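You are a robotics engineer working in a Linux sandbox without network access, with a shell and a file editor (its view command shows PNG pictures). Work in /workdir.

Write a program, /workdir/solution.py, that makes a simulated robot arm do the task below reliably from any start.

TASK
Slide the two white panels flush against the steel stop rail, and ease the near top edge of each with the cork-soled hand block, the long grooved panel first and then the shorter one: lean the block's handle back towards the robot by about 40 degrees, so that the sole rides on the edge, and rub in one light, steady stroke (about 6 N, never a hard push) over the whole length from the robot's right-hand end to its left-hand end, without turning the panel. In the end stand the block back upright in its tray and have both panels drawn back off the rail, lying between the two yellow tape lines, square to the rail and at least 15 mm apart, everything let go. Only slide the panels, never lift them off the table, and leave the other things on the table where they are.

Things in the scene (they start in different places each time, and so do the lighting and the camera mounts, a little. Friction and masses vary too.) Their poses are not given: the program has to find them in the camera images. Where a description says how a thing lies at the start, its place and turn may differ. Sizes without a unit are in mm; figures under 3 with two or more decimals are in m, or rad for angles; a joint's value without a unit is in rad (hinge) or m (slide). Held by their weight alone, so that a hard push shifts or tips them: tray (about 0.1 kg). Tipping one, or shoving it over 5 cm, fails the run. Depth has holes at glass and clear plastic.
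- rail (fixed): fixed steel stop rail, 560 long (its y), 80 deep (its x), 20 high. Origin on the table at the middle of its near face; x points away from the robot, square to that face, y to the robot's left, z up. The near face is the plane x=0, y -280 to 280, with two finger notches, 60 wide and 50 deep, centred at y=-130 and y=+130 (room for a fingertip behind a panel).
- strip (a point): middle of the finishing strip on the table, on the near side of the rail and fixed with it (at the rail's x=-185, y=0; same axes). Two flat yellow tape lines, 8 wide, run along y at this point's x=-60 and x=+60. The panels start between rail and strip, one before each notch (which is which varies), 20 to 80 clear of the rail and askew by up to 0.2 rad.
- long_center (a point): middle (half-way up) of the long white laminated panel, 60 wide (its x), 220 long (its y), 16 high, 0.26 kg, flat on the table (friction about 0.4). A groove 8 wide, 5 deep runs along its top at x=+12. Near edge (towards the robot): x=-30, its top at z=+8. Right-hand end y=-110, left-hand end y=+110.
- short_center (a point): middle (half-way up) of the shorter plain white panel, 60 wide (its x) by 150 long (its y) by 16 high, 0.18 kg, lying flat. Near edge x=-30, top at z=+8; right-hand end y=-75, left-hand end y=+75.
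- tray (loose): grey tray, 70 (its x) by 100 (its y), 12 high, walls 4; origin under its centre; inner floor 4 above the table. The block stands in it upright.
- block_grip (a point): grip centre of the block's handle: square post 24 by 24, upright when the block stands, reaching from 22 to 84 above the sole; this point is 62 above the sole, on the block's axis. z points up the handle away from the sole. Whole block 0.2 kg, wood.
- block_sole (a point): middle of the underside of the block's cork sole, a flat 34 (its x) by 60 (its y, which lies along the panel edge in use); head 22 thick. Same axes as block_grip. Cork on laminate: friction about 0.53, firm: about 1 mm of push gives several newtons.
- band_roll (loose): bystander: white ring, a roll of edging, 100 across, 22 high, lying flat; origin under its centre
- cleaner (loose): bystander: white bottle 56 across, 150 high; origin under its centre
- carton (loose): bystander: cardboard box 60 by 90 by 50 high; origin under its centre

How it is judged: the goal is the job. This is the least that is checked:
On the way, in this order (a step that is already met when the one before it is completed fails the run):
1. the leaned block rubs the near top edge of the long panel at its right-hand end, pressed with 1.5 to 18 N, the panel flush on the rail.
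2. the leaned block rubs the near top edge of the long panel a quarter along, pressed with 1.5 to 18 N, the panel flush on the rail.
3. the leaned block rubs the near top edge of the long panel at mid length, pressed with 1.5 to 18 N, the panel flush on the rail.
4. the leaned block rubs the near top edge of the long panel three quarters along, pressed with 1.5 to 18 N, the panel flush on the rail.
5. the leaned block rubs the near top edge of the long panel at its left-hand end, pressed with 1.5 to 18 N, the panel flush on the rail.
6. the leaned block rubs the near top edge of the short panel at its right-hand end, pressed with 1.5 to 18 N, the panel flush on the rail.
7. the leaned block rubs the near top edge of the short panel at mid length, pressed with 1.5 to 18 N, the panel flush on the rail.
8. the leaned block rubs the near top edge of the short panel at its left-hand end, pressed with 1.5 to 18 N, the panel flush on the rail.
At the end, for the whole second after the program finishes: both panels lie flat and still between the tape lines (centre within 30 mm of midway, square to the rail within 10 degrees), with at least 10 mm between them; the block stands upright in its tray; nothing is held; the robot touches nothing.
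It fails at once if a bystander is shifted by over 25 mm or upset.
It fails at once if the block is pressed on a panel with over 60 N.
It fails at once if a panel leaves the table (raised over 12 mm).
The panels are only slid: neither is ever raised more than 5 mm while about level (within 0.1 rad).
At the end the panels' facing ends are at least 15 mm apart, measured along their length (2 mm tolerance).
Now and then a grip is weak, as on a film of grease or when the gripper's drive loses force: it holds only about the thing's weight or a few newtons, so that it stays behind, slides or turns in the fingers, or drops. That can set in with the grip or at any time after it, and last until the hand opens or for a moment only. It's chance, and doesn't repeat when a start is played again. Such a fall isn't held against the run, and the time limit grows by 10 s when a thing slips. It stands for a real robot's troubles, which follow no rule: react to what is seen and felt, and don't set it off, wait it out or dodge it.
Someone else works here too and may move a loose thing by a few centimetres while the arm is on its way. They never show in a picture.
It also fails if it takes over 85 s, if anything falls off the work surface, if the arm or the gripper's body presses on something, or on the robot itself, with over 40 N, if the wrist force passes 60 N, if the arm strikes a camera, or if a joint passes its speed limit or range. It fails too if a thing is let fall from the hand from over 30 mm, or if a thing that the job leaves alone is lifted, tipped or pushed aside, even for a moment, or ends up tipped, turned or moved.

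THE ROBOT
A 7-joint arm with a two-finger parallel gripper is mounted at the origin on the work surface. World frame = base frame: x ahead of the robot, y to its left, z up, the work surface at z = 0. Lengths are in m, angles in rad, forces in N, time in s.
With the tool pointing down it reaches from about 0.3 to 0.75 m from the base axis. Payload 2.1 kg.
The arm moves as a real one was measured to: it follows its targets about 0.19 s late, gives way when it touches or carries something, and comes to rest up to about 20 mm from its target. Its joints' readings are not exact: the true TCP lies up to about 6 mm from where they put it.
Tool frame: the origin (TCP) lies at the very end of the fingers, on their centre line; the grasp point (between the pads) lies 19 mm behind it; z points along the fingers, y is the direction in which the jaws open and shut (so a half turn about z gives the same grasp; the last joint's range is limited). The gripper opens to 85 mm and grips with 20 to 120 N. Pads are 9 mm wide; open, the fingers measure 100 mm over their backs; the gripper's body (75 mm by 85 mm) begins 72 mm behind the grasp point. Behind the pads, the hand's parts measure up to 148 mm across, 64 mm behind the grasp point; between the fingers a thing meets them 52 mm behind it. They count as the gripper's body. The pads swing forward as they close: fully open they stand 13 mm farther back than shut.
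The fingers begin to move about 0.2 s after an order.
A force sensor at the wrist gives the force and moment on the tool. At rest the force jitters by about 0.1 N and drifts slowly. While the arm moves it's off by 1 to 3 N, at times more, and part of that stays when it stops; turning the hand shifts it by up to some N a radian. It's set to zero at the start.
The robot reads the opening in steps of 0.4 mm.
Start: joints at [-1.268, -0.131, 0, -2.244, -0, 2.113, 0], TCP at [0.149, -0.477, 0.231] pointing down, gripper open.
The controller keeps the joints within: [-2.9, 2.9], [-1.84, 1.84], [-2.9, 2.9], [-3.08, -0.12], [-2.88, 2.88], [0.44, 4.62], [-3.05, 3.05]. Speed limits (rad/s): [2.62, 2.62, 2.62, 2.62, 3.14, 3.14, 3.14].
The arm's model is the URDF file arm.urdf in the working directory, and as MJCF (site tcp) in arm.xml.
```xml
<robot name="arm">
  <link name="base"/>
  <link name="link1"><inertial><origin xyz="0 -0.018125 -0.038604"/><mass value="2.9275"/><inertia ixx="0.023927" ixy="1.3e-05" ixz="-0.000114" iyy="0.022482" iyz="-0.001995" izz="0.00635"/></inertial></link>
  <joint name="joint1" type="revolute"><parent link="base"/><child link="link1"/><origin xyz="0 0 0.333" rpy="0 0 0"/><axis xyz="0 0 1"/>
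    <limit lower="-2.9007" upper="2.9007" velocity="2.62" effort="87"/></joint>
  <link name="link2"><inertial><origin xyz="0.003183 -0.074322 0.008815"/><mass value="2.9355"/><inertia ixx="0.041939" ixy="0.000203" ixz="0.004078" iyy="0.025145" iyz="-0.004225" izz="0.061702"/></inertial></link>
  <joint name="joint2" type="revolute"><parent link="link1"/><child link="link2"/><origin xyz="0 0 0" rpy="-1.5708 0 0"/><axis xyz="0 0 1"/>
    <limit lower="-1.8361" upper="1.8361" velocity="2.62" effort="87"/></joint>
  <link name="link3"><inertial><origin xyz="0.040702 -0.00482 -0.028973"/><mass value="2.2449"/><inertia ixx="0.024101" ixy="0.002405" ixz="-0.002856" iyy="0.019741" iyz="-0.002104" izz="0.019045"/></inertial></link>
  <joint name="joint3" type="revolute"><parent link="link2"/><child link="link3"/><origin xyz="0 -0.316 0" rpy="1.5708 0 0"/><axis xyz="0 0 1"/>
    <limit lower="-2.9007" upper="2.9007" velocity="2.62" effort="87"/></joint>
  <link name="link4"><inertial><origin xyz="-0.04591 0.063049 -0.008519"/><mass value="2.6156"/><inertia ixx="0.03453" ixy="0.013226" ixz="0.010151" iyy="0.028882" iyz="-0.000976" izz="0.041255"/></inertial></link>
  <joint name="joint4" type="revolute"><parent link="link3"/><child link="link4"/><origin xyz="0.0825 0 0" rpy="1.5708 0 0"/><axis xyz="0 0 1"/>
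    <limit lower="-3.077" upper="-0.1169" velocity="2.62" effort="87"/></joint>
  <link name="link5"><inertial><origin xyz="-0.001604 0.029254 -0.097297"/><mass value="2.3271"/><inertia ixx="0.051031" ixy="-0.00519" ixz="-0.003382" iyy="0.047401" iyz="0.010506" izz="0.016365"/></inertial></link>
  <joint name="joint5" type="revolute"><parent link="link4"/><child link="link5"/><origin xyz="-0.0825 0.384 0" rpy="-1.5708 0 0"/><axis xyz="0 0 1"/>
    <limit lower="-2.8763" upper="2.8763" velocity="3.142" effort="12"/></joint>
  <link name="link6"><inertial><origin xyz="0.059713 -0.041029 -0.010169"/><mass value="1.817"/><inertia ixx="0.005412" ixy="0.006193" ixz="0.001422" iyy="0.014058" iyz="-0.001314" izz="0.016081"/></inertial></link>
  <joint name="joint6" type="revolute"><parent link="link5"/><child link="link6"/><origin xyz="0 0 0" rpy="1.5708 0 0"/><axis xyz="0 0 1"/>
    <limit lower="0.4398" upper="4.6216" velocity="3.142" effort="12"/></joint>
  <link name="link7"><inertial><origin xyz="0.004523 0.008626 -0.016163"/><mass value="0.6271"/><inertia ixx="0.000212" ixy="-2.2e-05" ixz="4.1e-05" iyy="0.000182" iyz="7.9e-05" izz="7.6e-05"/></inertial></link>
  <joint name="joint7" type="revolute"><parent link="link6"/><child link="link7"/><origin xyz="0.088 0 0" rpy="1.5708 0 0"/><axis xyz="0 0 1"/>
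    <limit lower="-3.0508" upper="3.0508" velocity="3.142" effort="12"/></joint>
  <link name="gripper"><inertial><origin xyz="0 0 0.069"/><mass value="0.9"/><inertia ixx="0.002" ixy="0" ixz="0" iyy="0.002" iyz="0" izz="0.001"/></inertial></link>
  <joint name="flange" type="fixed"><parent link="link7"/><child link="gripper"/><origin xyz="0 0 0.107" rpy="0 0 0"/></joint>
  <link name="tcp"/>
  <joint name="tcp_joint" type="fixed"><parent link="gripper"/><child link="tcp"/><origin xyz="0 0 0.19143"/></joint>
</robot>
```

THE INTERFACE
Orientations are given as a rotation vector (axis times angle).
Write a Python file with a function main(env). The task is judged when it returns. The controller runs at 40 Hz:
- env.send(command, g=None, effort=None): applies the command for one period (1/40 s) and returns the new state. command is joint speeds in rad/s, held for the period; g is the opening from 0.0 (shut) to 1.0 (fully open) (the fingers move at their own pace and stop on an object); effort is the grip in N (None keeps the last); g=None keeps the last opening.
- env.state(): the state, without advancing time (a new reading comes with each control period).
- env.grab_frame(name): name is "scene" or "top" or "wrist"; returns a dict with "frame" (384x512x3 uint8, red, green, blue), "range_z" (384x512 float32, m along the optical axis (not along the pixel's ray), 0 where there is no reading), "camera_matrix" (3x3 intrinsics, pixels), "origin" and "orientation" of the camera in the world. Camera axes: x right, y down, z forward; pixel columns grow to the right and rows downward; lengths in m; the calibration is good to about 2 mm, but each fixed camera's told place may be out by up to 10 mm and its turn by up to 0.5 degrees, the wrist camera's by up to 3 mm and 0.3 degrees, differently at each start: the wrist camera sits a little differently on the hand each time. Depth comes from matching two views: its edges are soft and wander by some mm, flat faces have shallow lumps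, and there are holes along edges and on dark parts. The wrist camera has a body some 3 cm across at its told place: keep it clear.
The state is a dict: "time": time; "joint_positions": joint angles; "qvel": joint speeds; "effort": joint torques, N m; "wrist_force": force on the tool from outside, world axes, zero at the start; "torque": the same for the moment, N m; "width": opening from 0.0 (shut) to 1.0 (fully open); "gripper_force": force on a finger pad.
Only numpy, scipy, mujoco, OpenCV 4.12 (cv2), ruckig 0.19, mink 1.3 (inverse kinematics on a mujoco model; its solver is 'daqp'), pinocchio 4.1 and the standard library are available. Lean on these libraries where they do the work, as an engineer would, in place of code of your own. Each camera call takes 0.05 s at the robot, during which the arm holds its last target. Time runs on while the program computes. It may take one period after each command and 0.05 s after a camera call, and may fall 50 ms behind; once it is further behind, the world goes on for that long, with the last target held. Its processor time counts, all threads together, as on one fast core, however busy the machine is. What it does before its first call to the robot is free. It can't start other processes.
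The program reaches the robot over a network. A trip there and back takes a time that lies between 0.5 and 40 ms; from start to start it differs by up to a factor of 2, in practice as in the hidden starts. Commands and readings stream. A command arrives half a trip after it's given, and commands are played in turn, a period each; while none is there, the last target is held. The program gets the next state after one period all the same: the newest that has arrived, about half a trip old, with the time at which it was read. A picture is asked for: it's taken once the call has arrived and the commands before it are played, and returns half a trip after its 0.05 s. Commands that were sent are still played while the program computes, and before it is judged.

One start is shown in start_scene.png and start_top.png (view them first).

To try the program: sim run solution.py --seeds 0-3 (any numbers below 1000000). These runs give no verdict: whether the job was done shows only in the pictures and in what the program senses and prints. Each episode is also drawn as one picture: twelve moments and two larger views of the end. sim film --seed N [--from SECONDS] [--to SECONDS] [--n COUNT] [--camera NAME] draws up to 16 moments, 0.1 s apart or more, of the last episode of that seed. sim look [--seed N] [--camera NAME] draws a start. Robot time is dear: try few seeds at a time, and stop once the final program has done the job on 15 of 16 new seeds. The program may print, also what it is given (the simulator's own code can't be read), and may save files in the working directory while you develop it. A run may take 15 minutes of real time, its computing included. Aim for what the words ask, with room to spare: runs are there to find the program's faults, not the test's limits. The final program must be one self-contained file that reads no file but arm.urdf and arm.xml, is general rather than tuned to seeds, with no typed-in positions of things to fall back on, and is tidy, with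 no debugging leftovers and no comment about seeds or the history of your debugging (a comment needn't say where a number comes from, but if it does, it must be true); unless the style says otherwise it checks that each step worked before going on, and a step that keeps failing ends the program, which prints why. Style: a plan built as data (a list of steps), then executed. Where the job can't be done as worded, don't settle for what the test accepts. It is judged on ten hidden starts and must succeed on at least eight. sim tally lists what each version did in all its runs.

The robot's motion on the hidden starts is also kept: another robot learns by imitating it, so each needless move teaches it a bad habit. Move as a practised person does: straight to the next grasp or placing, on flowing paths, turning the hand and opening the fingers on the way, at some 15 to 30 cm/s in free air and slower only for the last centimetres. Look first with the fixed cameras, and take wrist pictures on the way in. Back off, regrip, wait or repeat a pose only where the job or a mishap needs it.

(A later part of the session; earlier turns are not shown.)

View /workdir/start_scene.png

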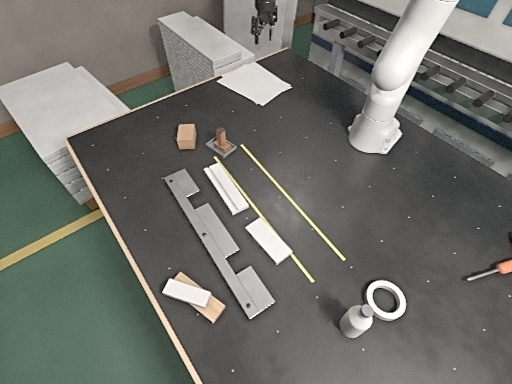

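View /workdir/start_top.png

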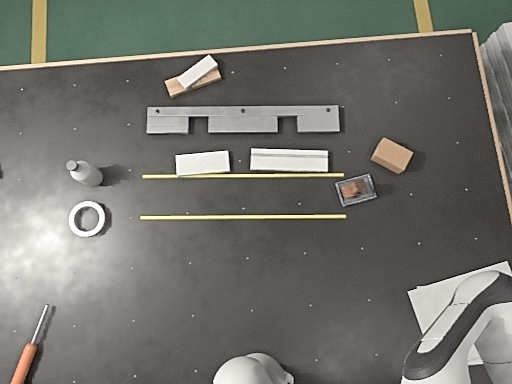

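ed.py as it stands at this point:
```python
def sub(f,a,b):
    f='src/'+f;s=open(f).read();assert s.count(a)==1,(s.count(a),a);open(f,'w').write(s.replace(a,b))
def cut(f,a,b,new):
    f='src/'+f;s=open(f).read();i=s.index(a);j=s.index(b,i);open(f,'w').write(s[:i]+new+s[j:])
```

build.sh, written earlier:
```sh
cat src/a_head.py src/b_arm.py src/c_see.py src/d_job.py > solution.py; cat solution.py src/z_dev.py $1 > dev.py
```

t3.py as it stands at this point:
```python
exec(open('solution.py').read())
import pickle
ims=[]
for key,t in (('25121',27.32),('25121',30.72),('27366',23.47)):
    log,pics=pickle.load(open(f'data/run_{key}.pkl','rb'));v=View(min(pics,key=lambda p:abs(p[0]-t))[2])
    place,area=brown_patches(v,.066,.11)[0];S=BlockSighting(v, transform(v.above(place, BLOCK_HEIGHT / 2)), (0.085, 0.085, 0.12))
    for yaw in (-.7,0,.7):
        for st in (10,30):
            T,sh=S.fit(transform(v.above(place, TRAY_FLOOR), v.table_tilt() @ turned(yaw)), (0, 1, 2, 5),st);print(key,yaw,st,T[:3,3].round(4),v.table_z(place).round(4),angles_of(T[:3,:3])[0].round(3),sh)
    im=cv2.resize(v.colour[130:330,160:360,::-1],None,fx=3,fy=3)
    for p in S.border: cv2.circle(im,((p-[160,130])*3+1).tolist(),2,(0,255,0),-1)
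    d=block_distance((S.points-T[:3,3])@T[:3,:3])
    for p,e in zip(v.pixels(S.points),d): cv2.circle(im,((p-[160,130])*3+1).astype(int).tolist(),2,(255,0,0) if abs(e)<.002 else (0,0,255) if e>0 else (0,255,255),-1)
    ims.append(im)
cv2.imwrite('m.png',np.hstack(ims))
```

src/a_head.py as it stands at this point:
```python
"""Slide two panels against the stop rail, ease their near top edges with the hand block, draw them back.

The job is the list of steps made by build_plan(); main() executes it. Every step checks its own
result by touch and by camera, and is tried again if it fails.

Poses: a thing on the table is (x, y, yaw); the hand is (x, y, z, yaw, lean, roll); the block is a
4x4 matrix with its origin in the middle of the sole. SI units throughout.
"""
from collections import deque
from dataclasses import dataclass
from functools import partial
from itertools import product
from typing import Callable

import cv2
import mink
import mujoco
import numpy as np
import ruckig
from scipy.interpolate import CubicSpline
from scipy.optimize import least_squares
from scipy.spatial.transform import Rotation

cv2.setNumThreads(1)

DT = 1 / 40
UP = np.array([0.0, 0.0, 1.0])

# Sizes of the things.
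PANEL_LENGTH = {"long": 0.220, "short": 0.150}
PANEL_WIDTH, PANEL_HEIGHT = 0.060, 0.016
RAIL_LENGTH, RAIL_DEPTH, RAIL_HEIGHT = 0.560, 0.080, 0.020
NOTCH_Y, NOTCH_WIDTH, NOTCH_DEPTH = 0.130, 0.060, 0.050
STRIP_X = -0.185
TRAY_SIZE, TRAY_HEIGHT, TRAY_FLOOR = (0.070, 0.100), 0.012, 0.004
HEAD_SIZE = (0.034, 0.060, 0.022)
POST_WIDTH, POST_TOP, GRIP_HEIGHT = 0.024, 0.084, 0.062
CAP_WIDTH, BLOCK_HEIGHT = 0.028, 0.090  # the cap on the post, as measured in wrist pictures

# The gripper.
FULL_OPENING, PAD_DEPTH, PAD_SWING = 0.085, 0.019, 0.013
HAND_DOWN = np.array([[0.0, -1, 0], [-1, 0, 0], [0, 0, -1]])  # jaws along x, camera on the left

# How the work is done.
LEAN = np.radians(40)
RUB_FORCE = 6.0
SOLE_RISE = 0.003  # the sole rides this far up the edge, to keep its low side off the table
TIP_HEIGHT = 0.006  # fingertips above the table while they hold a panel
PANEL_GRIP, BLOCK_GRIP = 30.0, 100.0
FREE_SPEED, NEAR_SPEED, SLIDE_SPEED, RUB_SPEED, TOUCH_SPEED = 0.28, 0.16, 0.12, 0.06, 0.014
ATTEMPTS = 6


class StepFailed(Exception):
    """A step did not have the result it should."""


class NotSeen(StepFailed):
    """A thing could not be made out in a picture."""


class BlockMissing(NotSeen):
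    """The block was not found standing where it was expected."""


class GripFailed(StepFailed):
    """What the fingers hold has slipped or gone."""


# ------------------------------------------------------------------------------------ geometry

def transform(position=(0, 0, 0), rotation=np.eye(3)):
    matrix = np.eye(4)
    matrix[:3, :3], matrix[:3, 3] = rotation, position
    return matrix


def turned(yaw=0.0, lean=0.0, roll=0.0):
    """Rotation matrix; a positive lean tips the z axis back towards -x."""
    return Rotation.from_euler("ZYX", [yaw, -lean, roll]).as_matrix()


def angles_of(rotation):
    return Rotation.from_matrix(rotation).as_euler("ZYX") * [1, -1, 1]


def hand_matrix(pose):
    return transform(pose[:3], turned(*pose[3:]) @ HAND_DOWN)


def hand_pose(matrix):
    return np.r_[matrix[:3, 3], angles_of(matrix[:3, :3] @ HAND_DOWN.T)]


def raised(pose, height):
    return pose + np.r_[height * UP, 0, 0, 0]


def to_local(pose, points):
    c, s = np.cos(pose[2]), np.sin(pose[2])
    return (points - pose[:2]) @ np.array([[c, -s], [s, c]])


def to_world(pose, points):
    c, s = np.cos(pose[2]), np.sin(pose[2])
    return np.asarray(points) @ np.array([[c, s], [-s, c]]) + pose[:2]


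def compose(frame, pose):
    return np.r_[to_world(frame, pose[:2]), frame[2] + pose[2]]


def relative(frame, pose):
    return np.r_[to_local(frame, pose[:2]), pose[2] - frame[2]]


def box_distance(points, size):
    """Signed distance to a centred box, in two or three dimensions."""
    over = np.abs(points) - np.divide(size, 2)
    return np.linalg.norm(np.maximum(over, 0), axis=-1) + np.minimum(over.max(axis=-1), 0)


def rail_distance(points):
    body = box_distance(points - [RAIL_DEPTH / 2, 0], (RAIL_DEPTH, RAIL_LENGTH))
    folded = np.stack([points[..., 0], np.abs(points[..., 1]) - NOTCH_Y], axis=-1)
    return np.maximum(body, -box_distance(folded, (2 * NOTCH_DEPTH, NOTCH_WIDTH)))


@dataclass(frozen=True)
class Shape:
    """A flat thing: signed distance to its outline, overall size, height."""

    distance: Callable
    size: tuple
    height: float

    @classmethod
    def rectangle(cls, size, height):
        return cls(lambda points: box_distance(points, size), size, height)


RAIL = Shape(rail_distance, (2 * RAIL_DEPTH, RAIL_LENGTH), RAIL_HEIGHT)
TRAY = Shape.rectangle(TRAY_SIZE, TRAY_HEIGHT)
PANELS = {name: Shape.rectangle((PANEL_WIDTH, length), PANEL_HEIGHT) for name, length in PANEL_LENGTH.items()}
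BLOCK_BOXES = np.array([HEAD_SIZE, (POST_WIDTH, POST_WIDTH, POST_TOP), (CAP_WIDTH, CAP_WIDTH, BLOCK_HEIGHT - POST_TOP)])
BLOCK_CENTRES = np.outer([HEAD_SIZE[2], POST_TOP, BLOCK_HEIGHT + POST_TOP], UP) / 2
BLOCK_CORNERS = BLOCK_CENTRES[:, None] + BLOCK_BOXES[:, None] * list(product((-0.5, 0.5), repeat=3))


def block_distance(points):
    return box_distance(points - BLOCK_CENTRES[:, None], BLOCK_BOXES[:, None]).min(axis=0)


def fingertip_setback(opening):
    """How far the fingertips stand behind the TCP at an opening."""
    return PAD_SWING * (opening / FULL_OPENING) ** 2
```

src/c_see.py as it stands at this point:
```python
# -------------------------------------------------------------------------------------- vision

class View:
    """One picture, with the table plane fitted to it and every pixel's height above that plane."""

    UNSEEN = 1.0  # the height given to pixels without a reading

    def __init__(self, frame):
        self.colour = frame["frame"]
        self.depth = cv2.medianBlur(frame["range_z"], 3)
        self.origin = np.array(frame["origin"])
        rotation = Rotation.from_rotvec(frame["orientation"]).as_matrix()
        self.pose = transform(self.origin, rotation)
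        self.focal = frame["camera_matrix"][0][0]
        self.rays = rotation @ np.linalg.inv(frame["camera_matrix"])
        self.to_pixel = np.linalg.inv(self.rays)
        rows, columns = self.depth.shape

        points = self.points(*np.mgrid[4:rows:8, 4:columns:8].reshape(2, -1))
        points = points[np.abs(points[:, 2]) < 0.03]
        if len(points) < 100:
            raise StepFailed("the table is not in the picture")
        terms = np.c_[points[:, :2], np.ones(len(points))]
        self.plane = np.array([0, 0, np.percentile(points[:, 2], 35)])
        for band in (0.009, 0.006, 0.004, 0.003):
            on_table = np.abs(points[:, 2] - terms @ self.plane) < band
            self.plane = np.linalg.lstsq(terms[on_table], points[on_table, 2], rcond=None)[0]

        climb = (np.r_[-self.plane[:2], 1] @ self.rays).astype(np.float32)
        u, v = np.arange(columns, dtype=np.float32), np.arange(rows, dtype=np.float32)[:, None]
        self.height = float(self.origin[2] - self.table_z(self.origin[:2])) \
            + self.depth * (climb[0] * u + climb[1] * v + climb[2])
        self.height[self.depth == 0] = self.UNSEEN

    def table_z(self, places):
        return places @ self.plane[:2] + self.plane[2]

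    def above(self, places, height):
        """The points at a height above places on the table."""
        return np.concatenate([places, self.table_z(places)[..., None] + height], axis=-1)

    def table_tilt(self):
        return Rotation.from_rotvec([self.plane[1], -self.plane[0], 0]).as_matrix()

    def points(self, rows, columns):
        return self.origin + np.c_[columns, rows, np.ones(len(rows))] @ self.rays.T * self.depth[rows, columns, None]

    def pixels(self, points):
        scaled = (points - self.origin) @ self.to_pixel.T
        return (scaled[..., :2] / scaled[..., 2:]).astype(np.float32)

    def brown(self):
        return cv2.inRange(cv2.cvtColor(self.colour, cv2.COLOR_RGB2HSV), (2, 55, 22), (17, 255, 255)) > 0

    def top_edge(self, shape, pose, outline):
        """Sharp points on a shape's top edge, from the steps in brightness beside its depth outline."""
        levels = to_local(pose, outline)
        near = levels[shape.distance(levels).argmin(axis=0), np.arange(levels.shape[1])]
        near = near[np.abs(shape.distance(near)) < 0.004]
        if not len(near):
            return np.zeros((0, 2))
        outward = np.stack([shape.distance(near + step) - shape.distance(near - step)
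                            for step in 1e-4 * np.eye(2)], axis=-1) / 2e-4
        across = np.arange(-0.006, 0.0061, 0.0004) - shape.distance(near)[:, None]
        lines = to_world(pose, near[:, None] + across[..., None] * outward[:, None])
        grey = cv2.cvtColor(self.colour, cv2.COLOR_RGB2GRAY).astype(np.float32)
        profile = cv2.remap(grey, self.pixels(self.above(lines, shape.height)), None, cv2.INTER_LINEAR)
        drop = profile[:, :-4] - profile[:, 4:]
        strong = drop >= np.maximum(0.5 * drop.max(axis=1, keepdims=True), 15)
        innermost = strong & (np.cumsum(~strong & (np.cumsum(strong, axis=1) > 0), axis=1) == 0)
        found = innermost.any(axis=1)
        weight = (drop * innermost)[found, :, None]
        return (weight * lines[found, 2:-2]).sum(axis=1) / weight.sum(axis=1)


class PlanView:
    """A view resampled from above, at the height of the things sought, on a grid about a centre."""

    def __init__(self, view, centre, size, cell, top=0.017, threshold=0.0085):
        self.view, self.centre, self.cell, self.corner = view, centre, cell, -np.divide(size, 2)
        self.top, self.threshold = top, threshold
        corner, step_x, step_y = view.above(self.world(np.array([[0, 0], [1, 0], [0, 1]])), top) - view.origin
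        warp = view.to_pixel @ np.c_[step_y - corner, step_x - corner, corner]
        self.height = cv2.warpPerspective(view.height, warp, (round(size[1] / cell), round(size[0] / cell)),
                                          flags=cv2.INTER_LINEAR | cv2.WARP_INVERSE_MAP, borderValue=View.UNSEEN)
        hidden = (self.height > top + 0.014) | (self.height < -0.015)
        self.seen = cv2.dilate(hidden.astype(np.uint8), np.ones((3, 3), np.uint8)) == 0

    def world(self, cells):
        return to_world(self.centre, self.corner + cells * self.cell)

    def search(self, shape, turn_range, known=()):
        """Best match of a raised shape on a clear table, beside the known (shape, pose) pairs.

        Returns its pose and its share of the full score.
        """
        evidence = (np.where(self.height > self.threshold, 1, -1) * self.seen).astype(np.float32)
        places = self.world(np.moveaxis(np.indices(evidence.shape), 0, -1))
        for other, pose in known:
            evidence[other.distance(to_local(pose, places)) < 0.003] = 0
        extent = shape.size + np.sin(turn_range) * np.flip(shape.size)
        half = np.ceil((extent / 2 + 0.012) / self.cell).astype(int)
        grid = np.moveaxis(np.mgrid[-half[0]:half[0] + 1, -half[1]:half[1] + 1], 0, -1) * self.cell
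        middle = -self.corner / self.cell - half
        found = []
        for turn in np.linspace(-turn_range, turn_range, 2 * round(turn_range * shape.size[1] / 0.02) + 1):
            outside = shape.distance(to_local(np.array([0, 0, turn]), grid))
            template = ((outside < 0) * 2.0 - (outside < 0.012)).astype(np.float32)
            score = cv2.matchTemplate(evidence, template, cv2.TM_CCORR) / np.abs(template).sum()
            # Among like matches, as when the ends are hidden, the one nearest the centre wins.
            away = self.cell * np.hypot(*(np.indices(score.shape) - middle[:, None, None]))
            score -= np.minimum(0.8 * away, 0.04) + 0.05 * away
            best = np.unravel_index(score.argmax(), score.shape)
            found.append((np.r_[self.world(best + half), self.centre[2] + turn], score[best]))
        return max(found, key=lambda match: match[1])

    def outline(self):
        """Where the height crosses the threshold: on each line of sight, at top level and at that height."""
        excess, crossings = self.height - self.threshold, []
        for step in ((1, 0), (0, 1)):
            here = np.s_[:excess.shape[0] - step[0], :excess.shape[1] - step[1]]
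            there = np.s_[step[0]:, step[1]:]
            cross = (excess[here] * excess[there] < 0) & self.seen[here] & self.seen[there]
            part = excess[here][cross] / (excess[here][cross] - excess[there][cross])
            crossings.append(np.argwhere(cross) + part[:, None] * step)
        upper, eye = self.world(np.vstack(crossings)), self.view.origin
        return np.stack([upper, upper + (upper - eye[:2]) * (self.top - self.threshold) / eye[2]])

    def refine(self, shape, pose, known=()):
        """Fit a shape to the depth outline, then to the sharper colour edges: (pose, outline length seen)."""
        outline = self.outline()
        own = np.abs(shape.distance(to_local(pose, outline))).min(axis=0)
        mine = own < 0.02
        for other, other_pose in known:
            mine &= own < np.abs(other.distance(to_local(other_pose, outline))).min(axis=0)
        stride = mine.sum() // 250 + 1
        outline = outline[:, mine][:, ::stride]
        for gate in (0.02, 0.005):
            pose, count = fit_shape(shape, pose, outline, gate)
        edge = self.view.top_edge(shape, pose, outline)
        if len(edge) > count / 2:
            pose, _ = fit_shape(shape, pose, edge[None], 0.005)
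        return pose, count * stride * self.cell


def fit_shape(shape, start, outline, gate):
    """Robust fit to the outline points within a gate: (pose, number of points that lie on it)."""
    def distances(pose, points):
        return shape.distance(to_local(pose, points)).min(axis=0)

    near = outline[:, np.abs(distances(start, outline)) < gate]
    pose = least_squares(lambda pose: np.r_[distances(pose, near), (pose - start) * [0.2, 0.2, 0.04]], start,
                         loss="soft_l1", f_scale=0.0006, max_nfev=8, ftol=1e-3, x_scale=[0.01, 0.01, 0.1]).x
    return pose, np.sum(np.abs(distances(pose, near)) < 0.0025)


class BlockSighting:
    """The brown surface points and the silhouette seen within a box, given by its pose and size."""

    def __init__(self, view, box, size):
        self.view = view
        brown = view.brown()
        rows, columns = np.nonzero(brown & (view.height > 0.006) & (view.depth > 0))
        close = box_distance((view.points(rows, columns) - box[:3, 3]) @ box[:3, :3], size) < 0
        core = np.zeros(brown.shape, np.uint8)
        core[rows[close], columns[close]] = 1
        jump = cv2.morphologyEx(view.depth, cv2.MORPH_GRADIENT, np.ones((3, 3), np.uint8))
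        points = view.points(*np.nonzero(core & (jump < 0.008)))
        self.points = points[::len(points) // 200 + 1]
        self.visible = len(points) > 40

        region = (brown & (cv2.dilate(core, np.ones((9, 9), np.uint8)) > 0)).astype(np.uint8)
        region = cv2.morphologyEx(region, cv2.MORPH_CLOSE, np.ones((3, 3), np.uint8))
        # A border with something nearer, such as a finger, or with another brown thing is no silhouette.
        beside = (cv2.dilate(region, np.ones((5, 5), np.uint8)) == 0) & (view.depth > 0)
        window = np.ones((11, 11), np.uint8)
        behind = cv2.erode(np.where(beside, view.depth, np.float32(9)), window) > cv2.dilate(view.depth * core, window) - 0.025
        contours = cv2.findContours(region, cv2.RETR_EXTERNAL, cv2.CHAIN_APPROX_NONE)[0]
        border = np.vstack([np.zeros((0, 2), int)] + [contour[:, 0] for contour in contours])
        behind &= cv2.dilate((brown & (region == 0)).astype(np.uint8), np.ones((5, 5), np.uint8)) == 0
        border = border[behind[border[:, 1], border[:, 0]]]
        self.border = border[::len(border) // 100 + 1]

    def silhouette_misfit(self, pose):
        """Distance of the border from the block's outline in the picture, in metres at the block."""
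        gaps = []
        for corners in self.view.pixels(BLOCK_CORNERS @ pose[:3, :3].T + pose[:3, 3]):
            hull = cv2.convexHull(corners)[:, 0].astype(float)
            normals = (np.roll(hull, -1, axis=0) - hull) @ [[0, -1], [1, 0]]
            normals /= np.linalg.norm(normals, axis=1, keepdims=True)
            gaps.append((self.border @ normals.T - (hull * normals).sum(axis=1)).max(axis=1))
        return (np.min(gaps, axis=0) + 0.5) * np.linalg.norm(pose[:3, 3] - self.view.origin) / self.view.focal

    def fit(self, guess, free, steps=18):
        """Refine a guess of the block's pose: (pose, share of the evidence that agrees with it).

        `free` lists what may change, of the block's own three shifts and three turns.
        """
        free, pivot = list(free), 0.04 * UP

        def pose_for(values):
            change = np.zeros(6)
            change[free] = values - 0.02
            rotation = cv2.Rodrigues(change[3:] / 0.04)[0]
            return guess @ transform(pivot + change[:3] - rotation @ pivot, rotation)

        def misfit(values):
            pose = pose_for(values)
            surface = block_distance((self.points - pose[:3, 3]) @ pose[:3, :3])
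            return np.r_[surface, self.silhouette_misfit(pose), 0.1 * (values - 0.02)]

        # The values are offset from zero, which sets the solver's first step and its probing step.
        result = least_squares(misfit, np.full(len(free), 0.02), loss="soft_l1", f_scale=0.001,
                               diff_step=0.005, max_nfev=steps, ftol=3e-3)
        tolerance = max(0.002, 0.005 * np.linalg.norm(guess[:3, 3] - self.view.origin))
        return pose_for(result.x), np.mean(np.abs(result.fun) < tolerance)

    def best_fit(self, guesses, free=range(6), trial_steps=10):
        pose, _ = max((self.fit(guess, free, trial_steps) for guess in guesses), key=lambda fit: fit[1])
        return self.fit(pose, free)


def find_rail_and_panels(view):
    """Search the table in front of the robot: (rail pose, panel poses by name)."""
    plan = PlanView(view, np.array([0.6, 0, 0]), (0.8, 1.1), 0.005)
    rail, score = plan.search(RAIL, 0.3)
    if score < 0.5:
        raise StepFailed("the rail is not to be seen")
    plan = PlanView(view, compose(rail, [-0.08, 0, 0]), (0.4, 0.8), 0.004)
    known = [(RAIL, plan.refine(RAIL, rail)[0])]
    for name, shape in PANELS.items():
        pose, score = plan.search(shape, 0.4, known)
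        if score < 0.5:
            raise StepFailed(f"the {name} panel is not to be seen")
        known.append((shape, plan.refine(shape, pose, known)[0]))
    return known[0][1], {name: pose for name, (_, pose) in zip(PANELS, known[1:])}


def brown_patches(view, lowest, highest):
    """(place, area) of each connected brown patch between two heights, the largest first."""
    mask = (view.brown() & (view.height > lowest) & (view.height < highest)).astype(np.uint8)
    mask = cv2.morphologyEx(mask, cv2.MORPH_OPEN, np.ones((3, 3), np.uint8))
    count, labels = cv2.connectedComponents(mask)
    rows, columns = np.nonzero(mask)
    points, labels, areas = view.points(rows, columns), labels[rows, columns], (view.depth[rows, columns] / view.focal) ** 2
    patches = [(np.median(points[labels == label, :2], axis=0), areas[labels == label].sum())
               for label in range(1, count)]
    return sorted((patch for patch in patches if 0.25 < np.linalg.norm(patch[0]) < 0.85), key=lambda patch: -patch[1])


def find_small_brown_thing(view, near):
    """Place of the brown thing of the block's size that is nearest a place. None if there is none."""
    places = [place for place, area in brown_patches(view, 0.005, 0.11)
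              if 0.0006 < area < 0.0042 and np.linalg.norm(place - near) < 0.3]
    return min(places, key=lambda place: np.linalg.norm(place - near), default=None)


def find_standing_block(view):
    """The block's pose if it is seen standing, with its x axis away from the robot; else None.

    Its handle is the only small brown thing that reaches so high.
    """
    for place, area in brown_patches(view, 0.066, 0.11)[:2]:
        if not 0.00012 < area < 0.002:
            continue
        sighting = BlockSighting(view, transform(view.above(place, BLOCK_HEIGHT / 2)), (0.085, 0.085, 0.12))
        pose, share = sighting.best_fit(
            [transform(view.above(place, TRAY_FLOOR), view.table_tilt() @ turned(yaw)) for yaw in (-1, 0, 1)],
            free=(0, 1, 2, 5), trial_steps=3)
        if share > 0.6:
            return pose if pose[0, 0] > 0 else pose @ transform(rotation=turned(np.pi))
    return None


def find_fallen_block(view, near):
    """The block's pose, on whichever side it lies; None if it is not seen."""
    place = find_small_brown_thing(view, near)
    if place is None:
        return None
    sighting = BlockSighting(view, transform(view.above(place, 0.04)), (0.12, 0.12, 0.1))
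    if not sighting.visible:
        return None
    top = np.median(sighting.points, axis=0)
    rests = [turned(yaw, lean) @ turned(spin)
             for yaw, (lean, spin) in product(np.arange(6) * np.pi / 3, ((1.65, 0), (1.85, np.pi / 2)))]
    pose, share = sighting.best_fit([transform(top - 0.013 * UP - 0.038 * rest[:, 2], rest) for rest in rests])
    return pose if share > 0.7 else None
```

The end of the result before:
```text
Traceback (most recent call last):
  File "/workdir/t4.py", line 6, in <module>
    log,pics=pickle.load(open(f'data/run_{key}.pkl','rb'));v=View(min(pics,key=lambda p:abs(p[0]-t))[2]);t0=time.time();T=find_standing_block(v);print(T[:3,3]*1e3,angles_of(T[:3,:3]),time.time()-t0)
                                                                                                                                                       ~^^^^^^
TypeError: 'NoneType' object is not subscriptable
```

```bash
cd /workdir; export OMP_NUM_THREADS=1 OPENBLAS_NUM_THREADS=1; python t3.py; python - <<'E'
exec(open('solution.py').read())
import pickle
for key,t in (('25121',27.32),('25121',30.72),('27366',23.47),('27871',14.01),('27871',.1)):
    log,pics=pickle.load(open(f'data/run_{key}.pkl','rb'));v=View(min(pics,key=lambda p:abs(p[0]-t))[2]);print(brown_patches(v,.066,.11)[:4])
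E
```

View /workdir/m.png

```text
25121 -0.7 10 [ 0.5521 -0.0137  0.0031] -0.0027 -0.31 0.5254237288135594
25121 -0.7 30 [ 0.5521 -0.0137  0.0031] -0.0027 -0.31 0.5254237288135594
25121 0 10 [ 0.5549 -0.0143  0.0031] -0.0027 0.272 0.576271186440678
25121 0 30 [ 0.5549 -0.0143  0.0031] -0.0027 0.272 0.576271186440678
25121 0.7 10 [ 0.5549 -0.0143  0.0031] -0.0027 0.274 0.5728813559322034
25121 0.7 30 [ 0.5549 -0.0143  0.0031] -0.0027 0.274 0.5728813559322034
25121 -0.7 10 [ 0.55   -0.0092  0.0036] -0.0022 -0.695 0.5034965034965035
25121 -0.7 30 [ 0.55   -0.0092  0.0036] -0.0022 -0.695 0.5034965034965035
25121 0 10 [ 0.5511 -0.01    0.0033] -0.0022 -0.049 0.6293706293706294
25121 0 30 [ 0.5511 -0.01    0.0033] -0.0022 -0.049 0.6293706293706294
25121 0.7 10 [ 0.5502 -0.0099  0.0032] -0.0022 0.066 0.5804195804195804
25121 0.7 30 [ 0.5507 -0.0101  0.0033] -0.0022 -0.037 0.6188811188811189
27366 -0.7 10 [ 0.4778 -0.2125  0.0024] -0.0005 -0.025 0.8779661016949153
27366 -0.7 30 [ 0.4778 -0.2125  0.0024] -0.0005 -0.025 0.8779661016949153
27366 0 10 [ 0.4778 -0.2125  0.0024] -0.0005 -0.024 0.8745762711864407
27366 0 30 [ 0.4778 -0.2125  0.0024] -0.0005 -0.024 0.8745762711864407
27366 0.7 10 [ 0.4778 -0.2125  0.0024] -0.0005 -0.022 0.8745762711864407
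27366 0.7 30 [ 0.4778 -0.2125  0.0024] -0.0005 -0.022 0.8745762711864407
[(array([ 0.55375722, -0.01029881]), np.float64(0.0007286920170901279))]
[(array([ 0.55021579, -0.00772054]), np.float64(0.0007548567030294826)), (array([ 0.5856845 , -0.02929482]), np.float64(8.889953114678697e-06))]
[(array([ 0.48085403, -0.20857244]), np.float64(0.0008055263487412919))]
[(array([ 0.50446529, -0.44159326]), np.float64(0.0008429446280012122))]
[(array([ 0.50910296, -0.44510799]), np.float64(0.0005599334743143482))]
```

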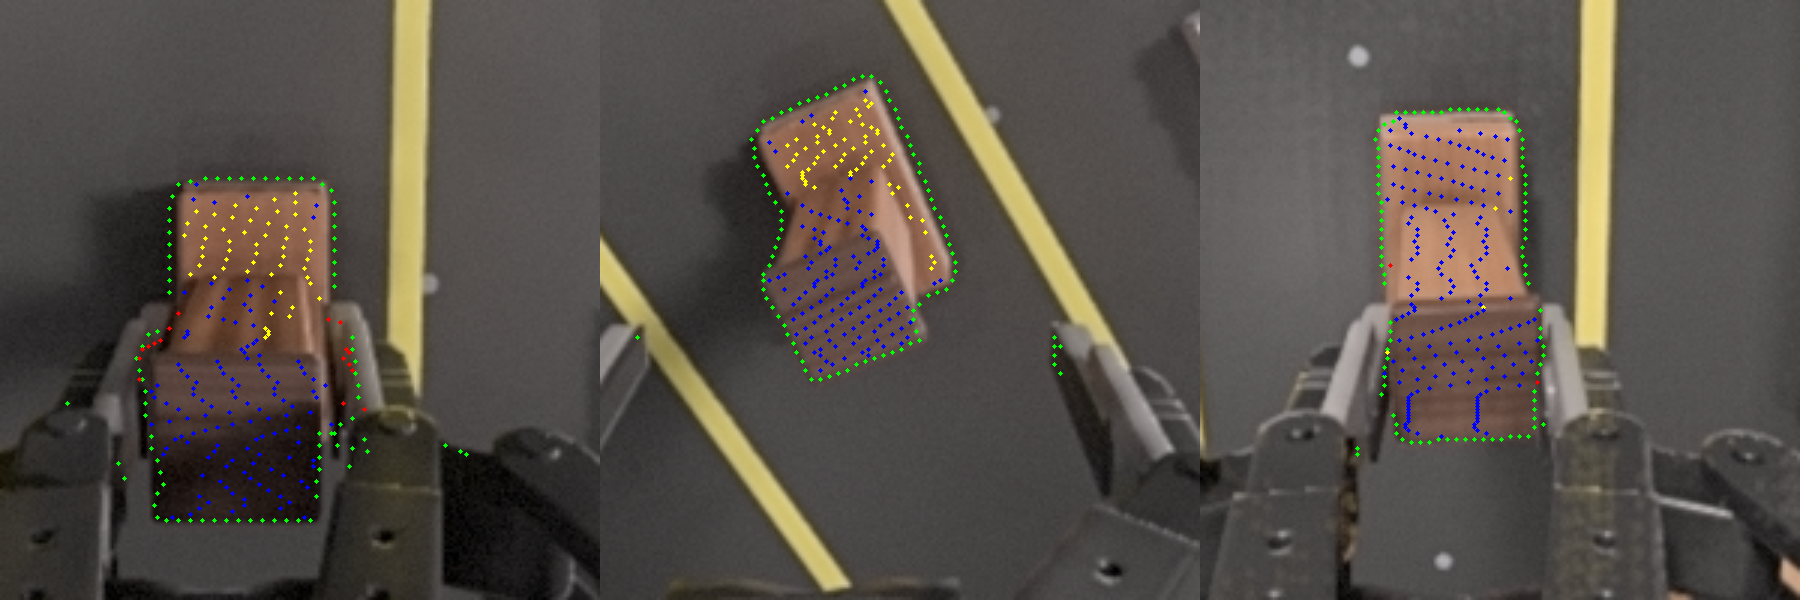

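```bash
cd /workdir; export OMP_NUM_THREADS=1 OPENBLAS_NUM_THREADS=1; python - <<'E'
from ed import *
cut('a_head.py','BLOCK_BOXES =','BLOCK_CORNERS','''BLOCK_BOXES = np.array([HEAD_SIZE, (POST_WIDTH, POST_WIDTH, BLOCK_HEIGHT),
                        (CAP_WIDTH, CAP_WIDTH, BLOCK_HEIGHT - POST_TOP)])
BLOCK_CENTRES = np.outer([HEAD_SIZE[2], BLOCK_HEIGHT, BLOCK_HEIGHT + POST_TOP], UP) / 2
''')
sub('c_see.py',"        core[rows[close], columns[close]] = 1\n","        core[rows[close], columns[close]] = 1\n        core = cv2.morphologyEx(core, cv2.MORPH_OPEN, np.ones((3, 3), np.uint8))\n")
E
sh build.sh; python t3.py; python t4.py
```

```text
25121 -0.7 10 [ 0.5533 -0.0148 -0.0026] -0.0027 0.094 0.8269896193771626
25121 -0.7 30 [ 0.5533 -0.0147 -0.0026] -0.0027 0.096 0.8235294117647058
25121 0 10 [ 0.554  -0.0144 -0.0026] -0.0027 0.225 0.7923875432525952
25121 0 30 [ 0.554  -0.0144 -0.0026] -0.0027 0.225 0.7923875432525952
25121 0.7 10 [ 0.5542 -0.0143 -0.0025] -0.0027 0.235 0.7854671280276817
25121 0.7 30 [ 0.5542 -0.0143 -0.0025] -0.0027 0.235 0.7854671280276817
25121 -0.7 10 [ 0.5497 -0.0102 -0.0022] -0.0022 -0.023 0.89568345323741
25121 -0.7 30 [ 0.5495 -0.01   -0.0022] -0.0022 0.016 0.8920863309352518
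25121 0 10 [ 0.5495 -0.0099 -0.0022] -0.0022 0.02 0.89568345323741
25121 0 30 [ 0.5495 -0.0099 -0.0022] -0.0022 0.02 0.89568345323741
25121 0.7 10 [ 0.5495 -0.0099 -0.0022] -0.0022 0.022 0.8920863309352518
25121 0.7 30 [ 0.5495 -0.0099 -0.0022] -0.0022 0.022 0.8920863309352518
27366 -0.7 10 [ 0.478  -0.2124  0.0023] -0.0005 -0.022 0.8885135135135135
27366 -0.7 30 [ 0.478  -0.2124  0.0023] -0.0005 -0.022 0.8885135135135135
27366 0 10 [ 0.478  -0.2124  0.0023] -0.0005 -0.025 0.8918918918918919
27366 0 30 [ 0.478  -0.2124  0.0023] -0.0005 -0.025 0.8918918918918919
27366 0.7 10 [ 0.478  -0.2124  0.0023] -0.0005 -0.021 0.8885135135135135
27366 0.7 30 [ 0.478  -0.2124  0.0023] -0.0005 -0.021 0.8885135135135135
[554.01 -14.38  -2.55] [ 0.23 -0.01 -0.  ] 0.027794599533081055
[549.51  -9.95  -2.19] [ 0.02 -0.01 -0.  ] 0.02191925048828125
[ 477.98 -212.43    2.33] [-0.02 -0.01 -0.  ] 0.030389785766601562
[ 502.32 -447.88    3.06] [-0.28 -0.01 -0.  ] 0.026614665985107422
[ 511.13 -450.02    8.77] [-0.21 -0.   -0.01] 0.023051977157592773
[[ 0.09  0.04  1.    0.59]
 [-0.01 -1.    0.04 -0.29]
 [ 1.   -0.02 -0.09  0.02]
 [ 0.    0.    0.    1.  ]]
[ 0.54 -0.29] 0.2 n28 0.10s s3.6 tilt 58 up 0.96 [ 0.3   0.79 -0.36 -1.59  0.17  1.32  2.99] T 10.8 v 1.3 err 0.001 [0.27 0.17] 0.09
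[ 0.54 -0.29] 1.8 n14 0.05s s3.0 tilt 58 up 0.96 [ 0.67  0.68 -0.44 -1.85 -0.22  1.59  2.65] T 9.2 v 1.1 err 0.000 [0.29 0.17] 0.09
[ 0.54 -0.29] 3.3 n14 0.06s s4.2 tilt 58 up 0.96 [-0.66  0.67  0.44 -1.86  0.23  1.59  0.49] T 11.5 v 0.8 err 0.000 [0.29 0.17] 0.09
[ 0.54 -0.29] 4.9 n21 0.07s s2.9 tilt 58 up 0.96 [-0.68  0.67  0.45 -1.85  0.22  1.59  0.5 ] T 9.2 v 1.3 err 0.001 [0.28 0.17] 0.09
[0.49 0.  ] 0.2 n28 0.09s s4.2 tilt 58 up 0.96 [ 0.69  0.68 -0.46 -1.85 -0.22  1.59  2.64] T 10.9 v 5.5 err 0.004 [0.26 0.17] 0.08
[0.49 0.  ] 1.8 n14 0.06s s3.0 tilt 58 up 0.96 [ 0.68  0.68 -0.45 -1.85 -0.22  1.59  2.65] T 9.2 v 1.3 err 0.000 [0.29 0.17] 0.09
[0.49 0.  ] 3.3 n28 0.11s s4.4 tilt 58 up 1.00 [-0.66  0.71  0.43 -1.79  0.21  1.57  0.5 ] T 11.8 v 0.8 err 0.000 [0.29 0.16] 0.08
[0.49 0.  ] 4.9 n28 0.08s s3.7 tilt 58 up 0.96 [-0.67  0.67  0.44 -1.86  0.22  1.59  0.49] T 8.9 v 1.3 err 0.000 [0.29 0.17] 0.09
[0.51 0.25] 0.2 n28 0.08s s3.2 tilt 57 up 0.96 [ 1.61  0.8  -1.12 -2.4  -0.22  2.26  2.19] T 10.9 v 2.4 err 0.003 [0.25 0.17] 0.08
[0.51 0.25] 1.8 n28 0.08s s2.8 tilt 58 up 0.96 [ 0.68  0.68 -0.45 -1.86 -0.22  1.59  2.65] T 9.4 v 1.3 err 0.000 [0.29 0.17] 0.08
[0.51 0.25] 3.3 n14 0.05s s4.3 tilt 58 up 0.96 [-0.69  0.68  0.47 -1.86  0.21  1.6   0.51] T 11.5 v 0.8 err 0.001 [0.29 0.17] 0.08
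[0.51 0.25] 4.9 n14 0.05s s2.9 tilt 58 up 0.96 [-0.67  0.67  0.44 -1.86  0.23  1.6   0.49] T 8.9 v 1.2 err 0.000 [0.29 0.17] 0.08
[ 0.45 -0.42] 0.2 n28 0.08s s3.7 tilt 58 up 0.96 [ 0.3   0.79 -0.36 -1.58  0.17  1.31  2.99] T 10.8 v 1.3 err 0.001 [0.28 0.17] 0.09
[ 0.45 -0.42] 1.8 n7 0.04s s3.9 tilt 58 up 0.96 [ 0.67  0.68 -0.44 -1.85 -0.22  1.58  2.65] T 9.3 v 1.3 err 0.000 [0.29 0.17] 0.09
[ 0.45 -0.42] 3.3 n28 0.08s s3.9 tilt 58 up 0.96 [-0.66  0.67  0.44 -1.85  0.23  1.59  0.49] T 11.5 v 0.9 err 0.000 [0.29 0.17] 0.09
[ 0.45 -0.42] 4.9 n14 0.05s s3.0 tilt 58 up 0.96 [-0.69  0.68  0.47 -1.85  0.21  1.59  0.51] T 9.2 v 1.3 err 0.001 [0.27 0.17] 0.09
[ 0.64 -0.29] 0.2 n28 0.09s s3.2 tilt 58 up 0.96 [ 0.59  0.97 -0.48 -1.36 -0.17  1.41  2.52] T 10.2 v 1.0 err 0.000 [0.27 0.17] 0.09
(0.6399999999999999, -0.29) 1.7707963267948965 none
(0.6399999999999999, -0.29) 3.3415926535897933 none
[ 0.64 -0.29] 4.9 n21 0.07s s2.4 tilt 58 up 0.96 [-0.58  0.96  0.47 -1.37  0.17  1.41  0.63] T 8.9 v 1.3 err 0.000 [0.27 0.17] 0.08
[0.59 0.  ] 0.2 n28 0.08s s3.5 tilt 58 up 0.96 [ 0.63  0.98 -0.54 -1.36 -0.13  1.41  2.49] T 10.2 v 1.5 err 0.002 [0.26 0.17] 0.08
[0.59 0.  ] 1.8 n13 0.06s s2.5 tilt 58 up 0.96 [ 0.58  0.96 -0.48 -1.36 -0.17  1.41  2.52] T 9.2 v 1.2 err 0.000 [0.28 0.17] 0.08
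[0.59 0.  ] 3.3 n15 0.05s s4.6 tilt 57 up 0.95 [-0.29  0.63  0.3  -2.73  0.06  4.33  2.94] T 11.2 v 1.4 err 0.001 [0.15 0.17] 0.08
[0.59 0.  ] 4.9 n28 0.08s s2.8 tilt 58 up 0.96 [-0.58  0.96  0.48 -1.37  0.17  1.41  0.63] T 9.1 v 1.3 err 0.000 [0.28 0.17] 0.08
[0.61 0.25] 0.2 n28 0.08s s3.1 tilt 57 up 0.96 [ 1.33  0.93 -1.02 -2.08 -0.19  2.21  2.08] T 10.4 v 1.6 err 0.002 [0.25 0.17] 0.08
[0.61 0.25] 1.8 n13 0.05s s2.2 tilt 58 up 0.96 [ 0.59  0.96 -0.48 -1.37 -0.17  1.41  2.52] T 9.2 v 1.3 err 0.000 [0.28 0.16] 0.08
(0.61, 0.25) 3.3415926535897933 none
[0.61 0.25] 4.9 n15 0.05s s2.5 tilt 58 up 0.96 [-0.58  0.96  0.47 -1.37  0.17  1.42  0.63] T 8.9 v 1.0 err 0.000 [0.28 0.17] 0.08
[ 0.45 -0.42] 0.2 n28 0.07s s3.5 tilt 57 up 0.95 [-0.    0.59  0.   -2.75  0.01  4.33 -0.01] T 13.1 v 0.9 err 0.001 [0.16 0.17] 0.09
[ 0.45 -0.42] 1.8 n7 0.04s s3.7 tilt 58 up 0.96 [ 0.58  0.97 -0.48 -1.35 -0.17  1.4   2.52] T 9.3 v 1.3 err 0.000 [0.28 0.17] 0.09
[ 0.45 -0.42] 3.3 n28 0.08s s3.8 tilt 58 up 0.96 [-0.58  0.96  0.47 -1.36  0.17  1.41  0.63] T 11.5 v 0.9 err 0.000 [0.29 0.17] 0.09
[ 0.45 -0.42] 4.9 n15 0.05s s3.2 tilt 58 up 0.96 [-0.59  0.97  0.49 -1.35  0.15  1.41  0.64] T 9.2 v 1.3 err 0.001 [0.27 0.17] 0.09
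```

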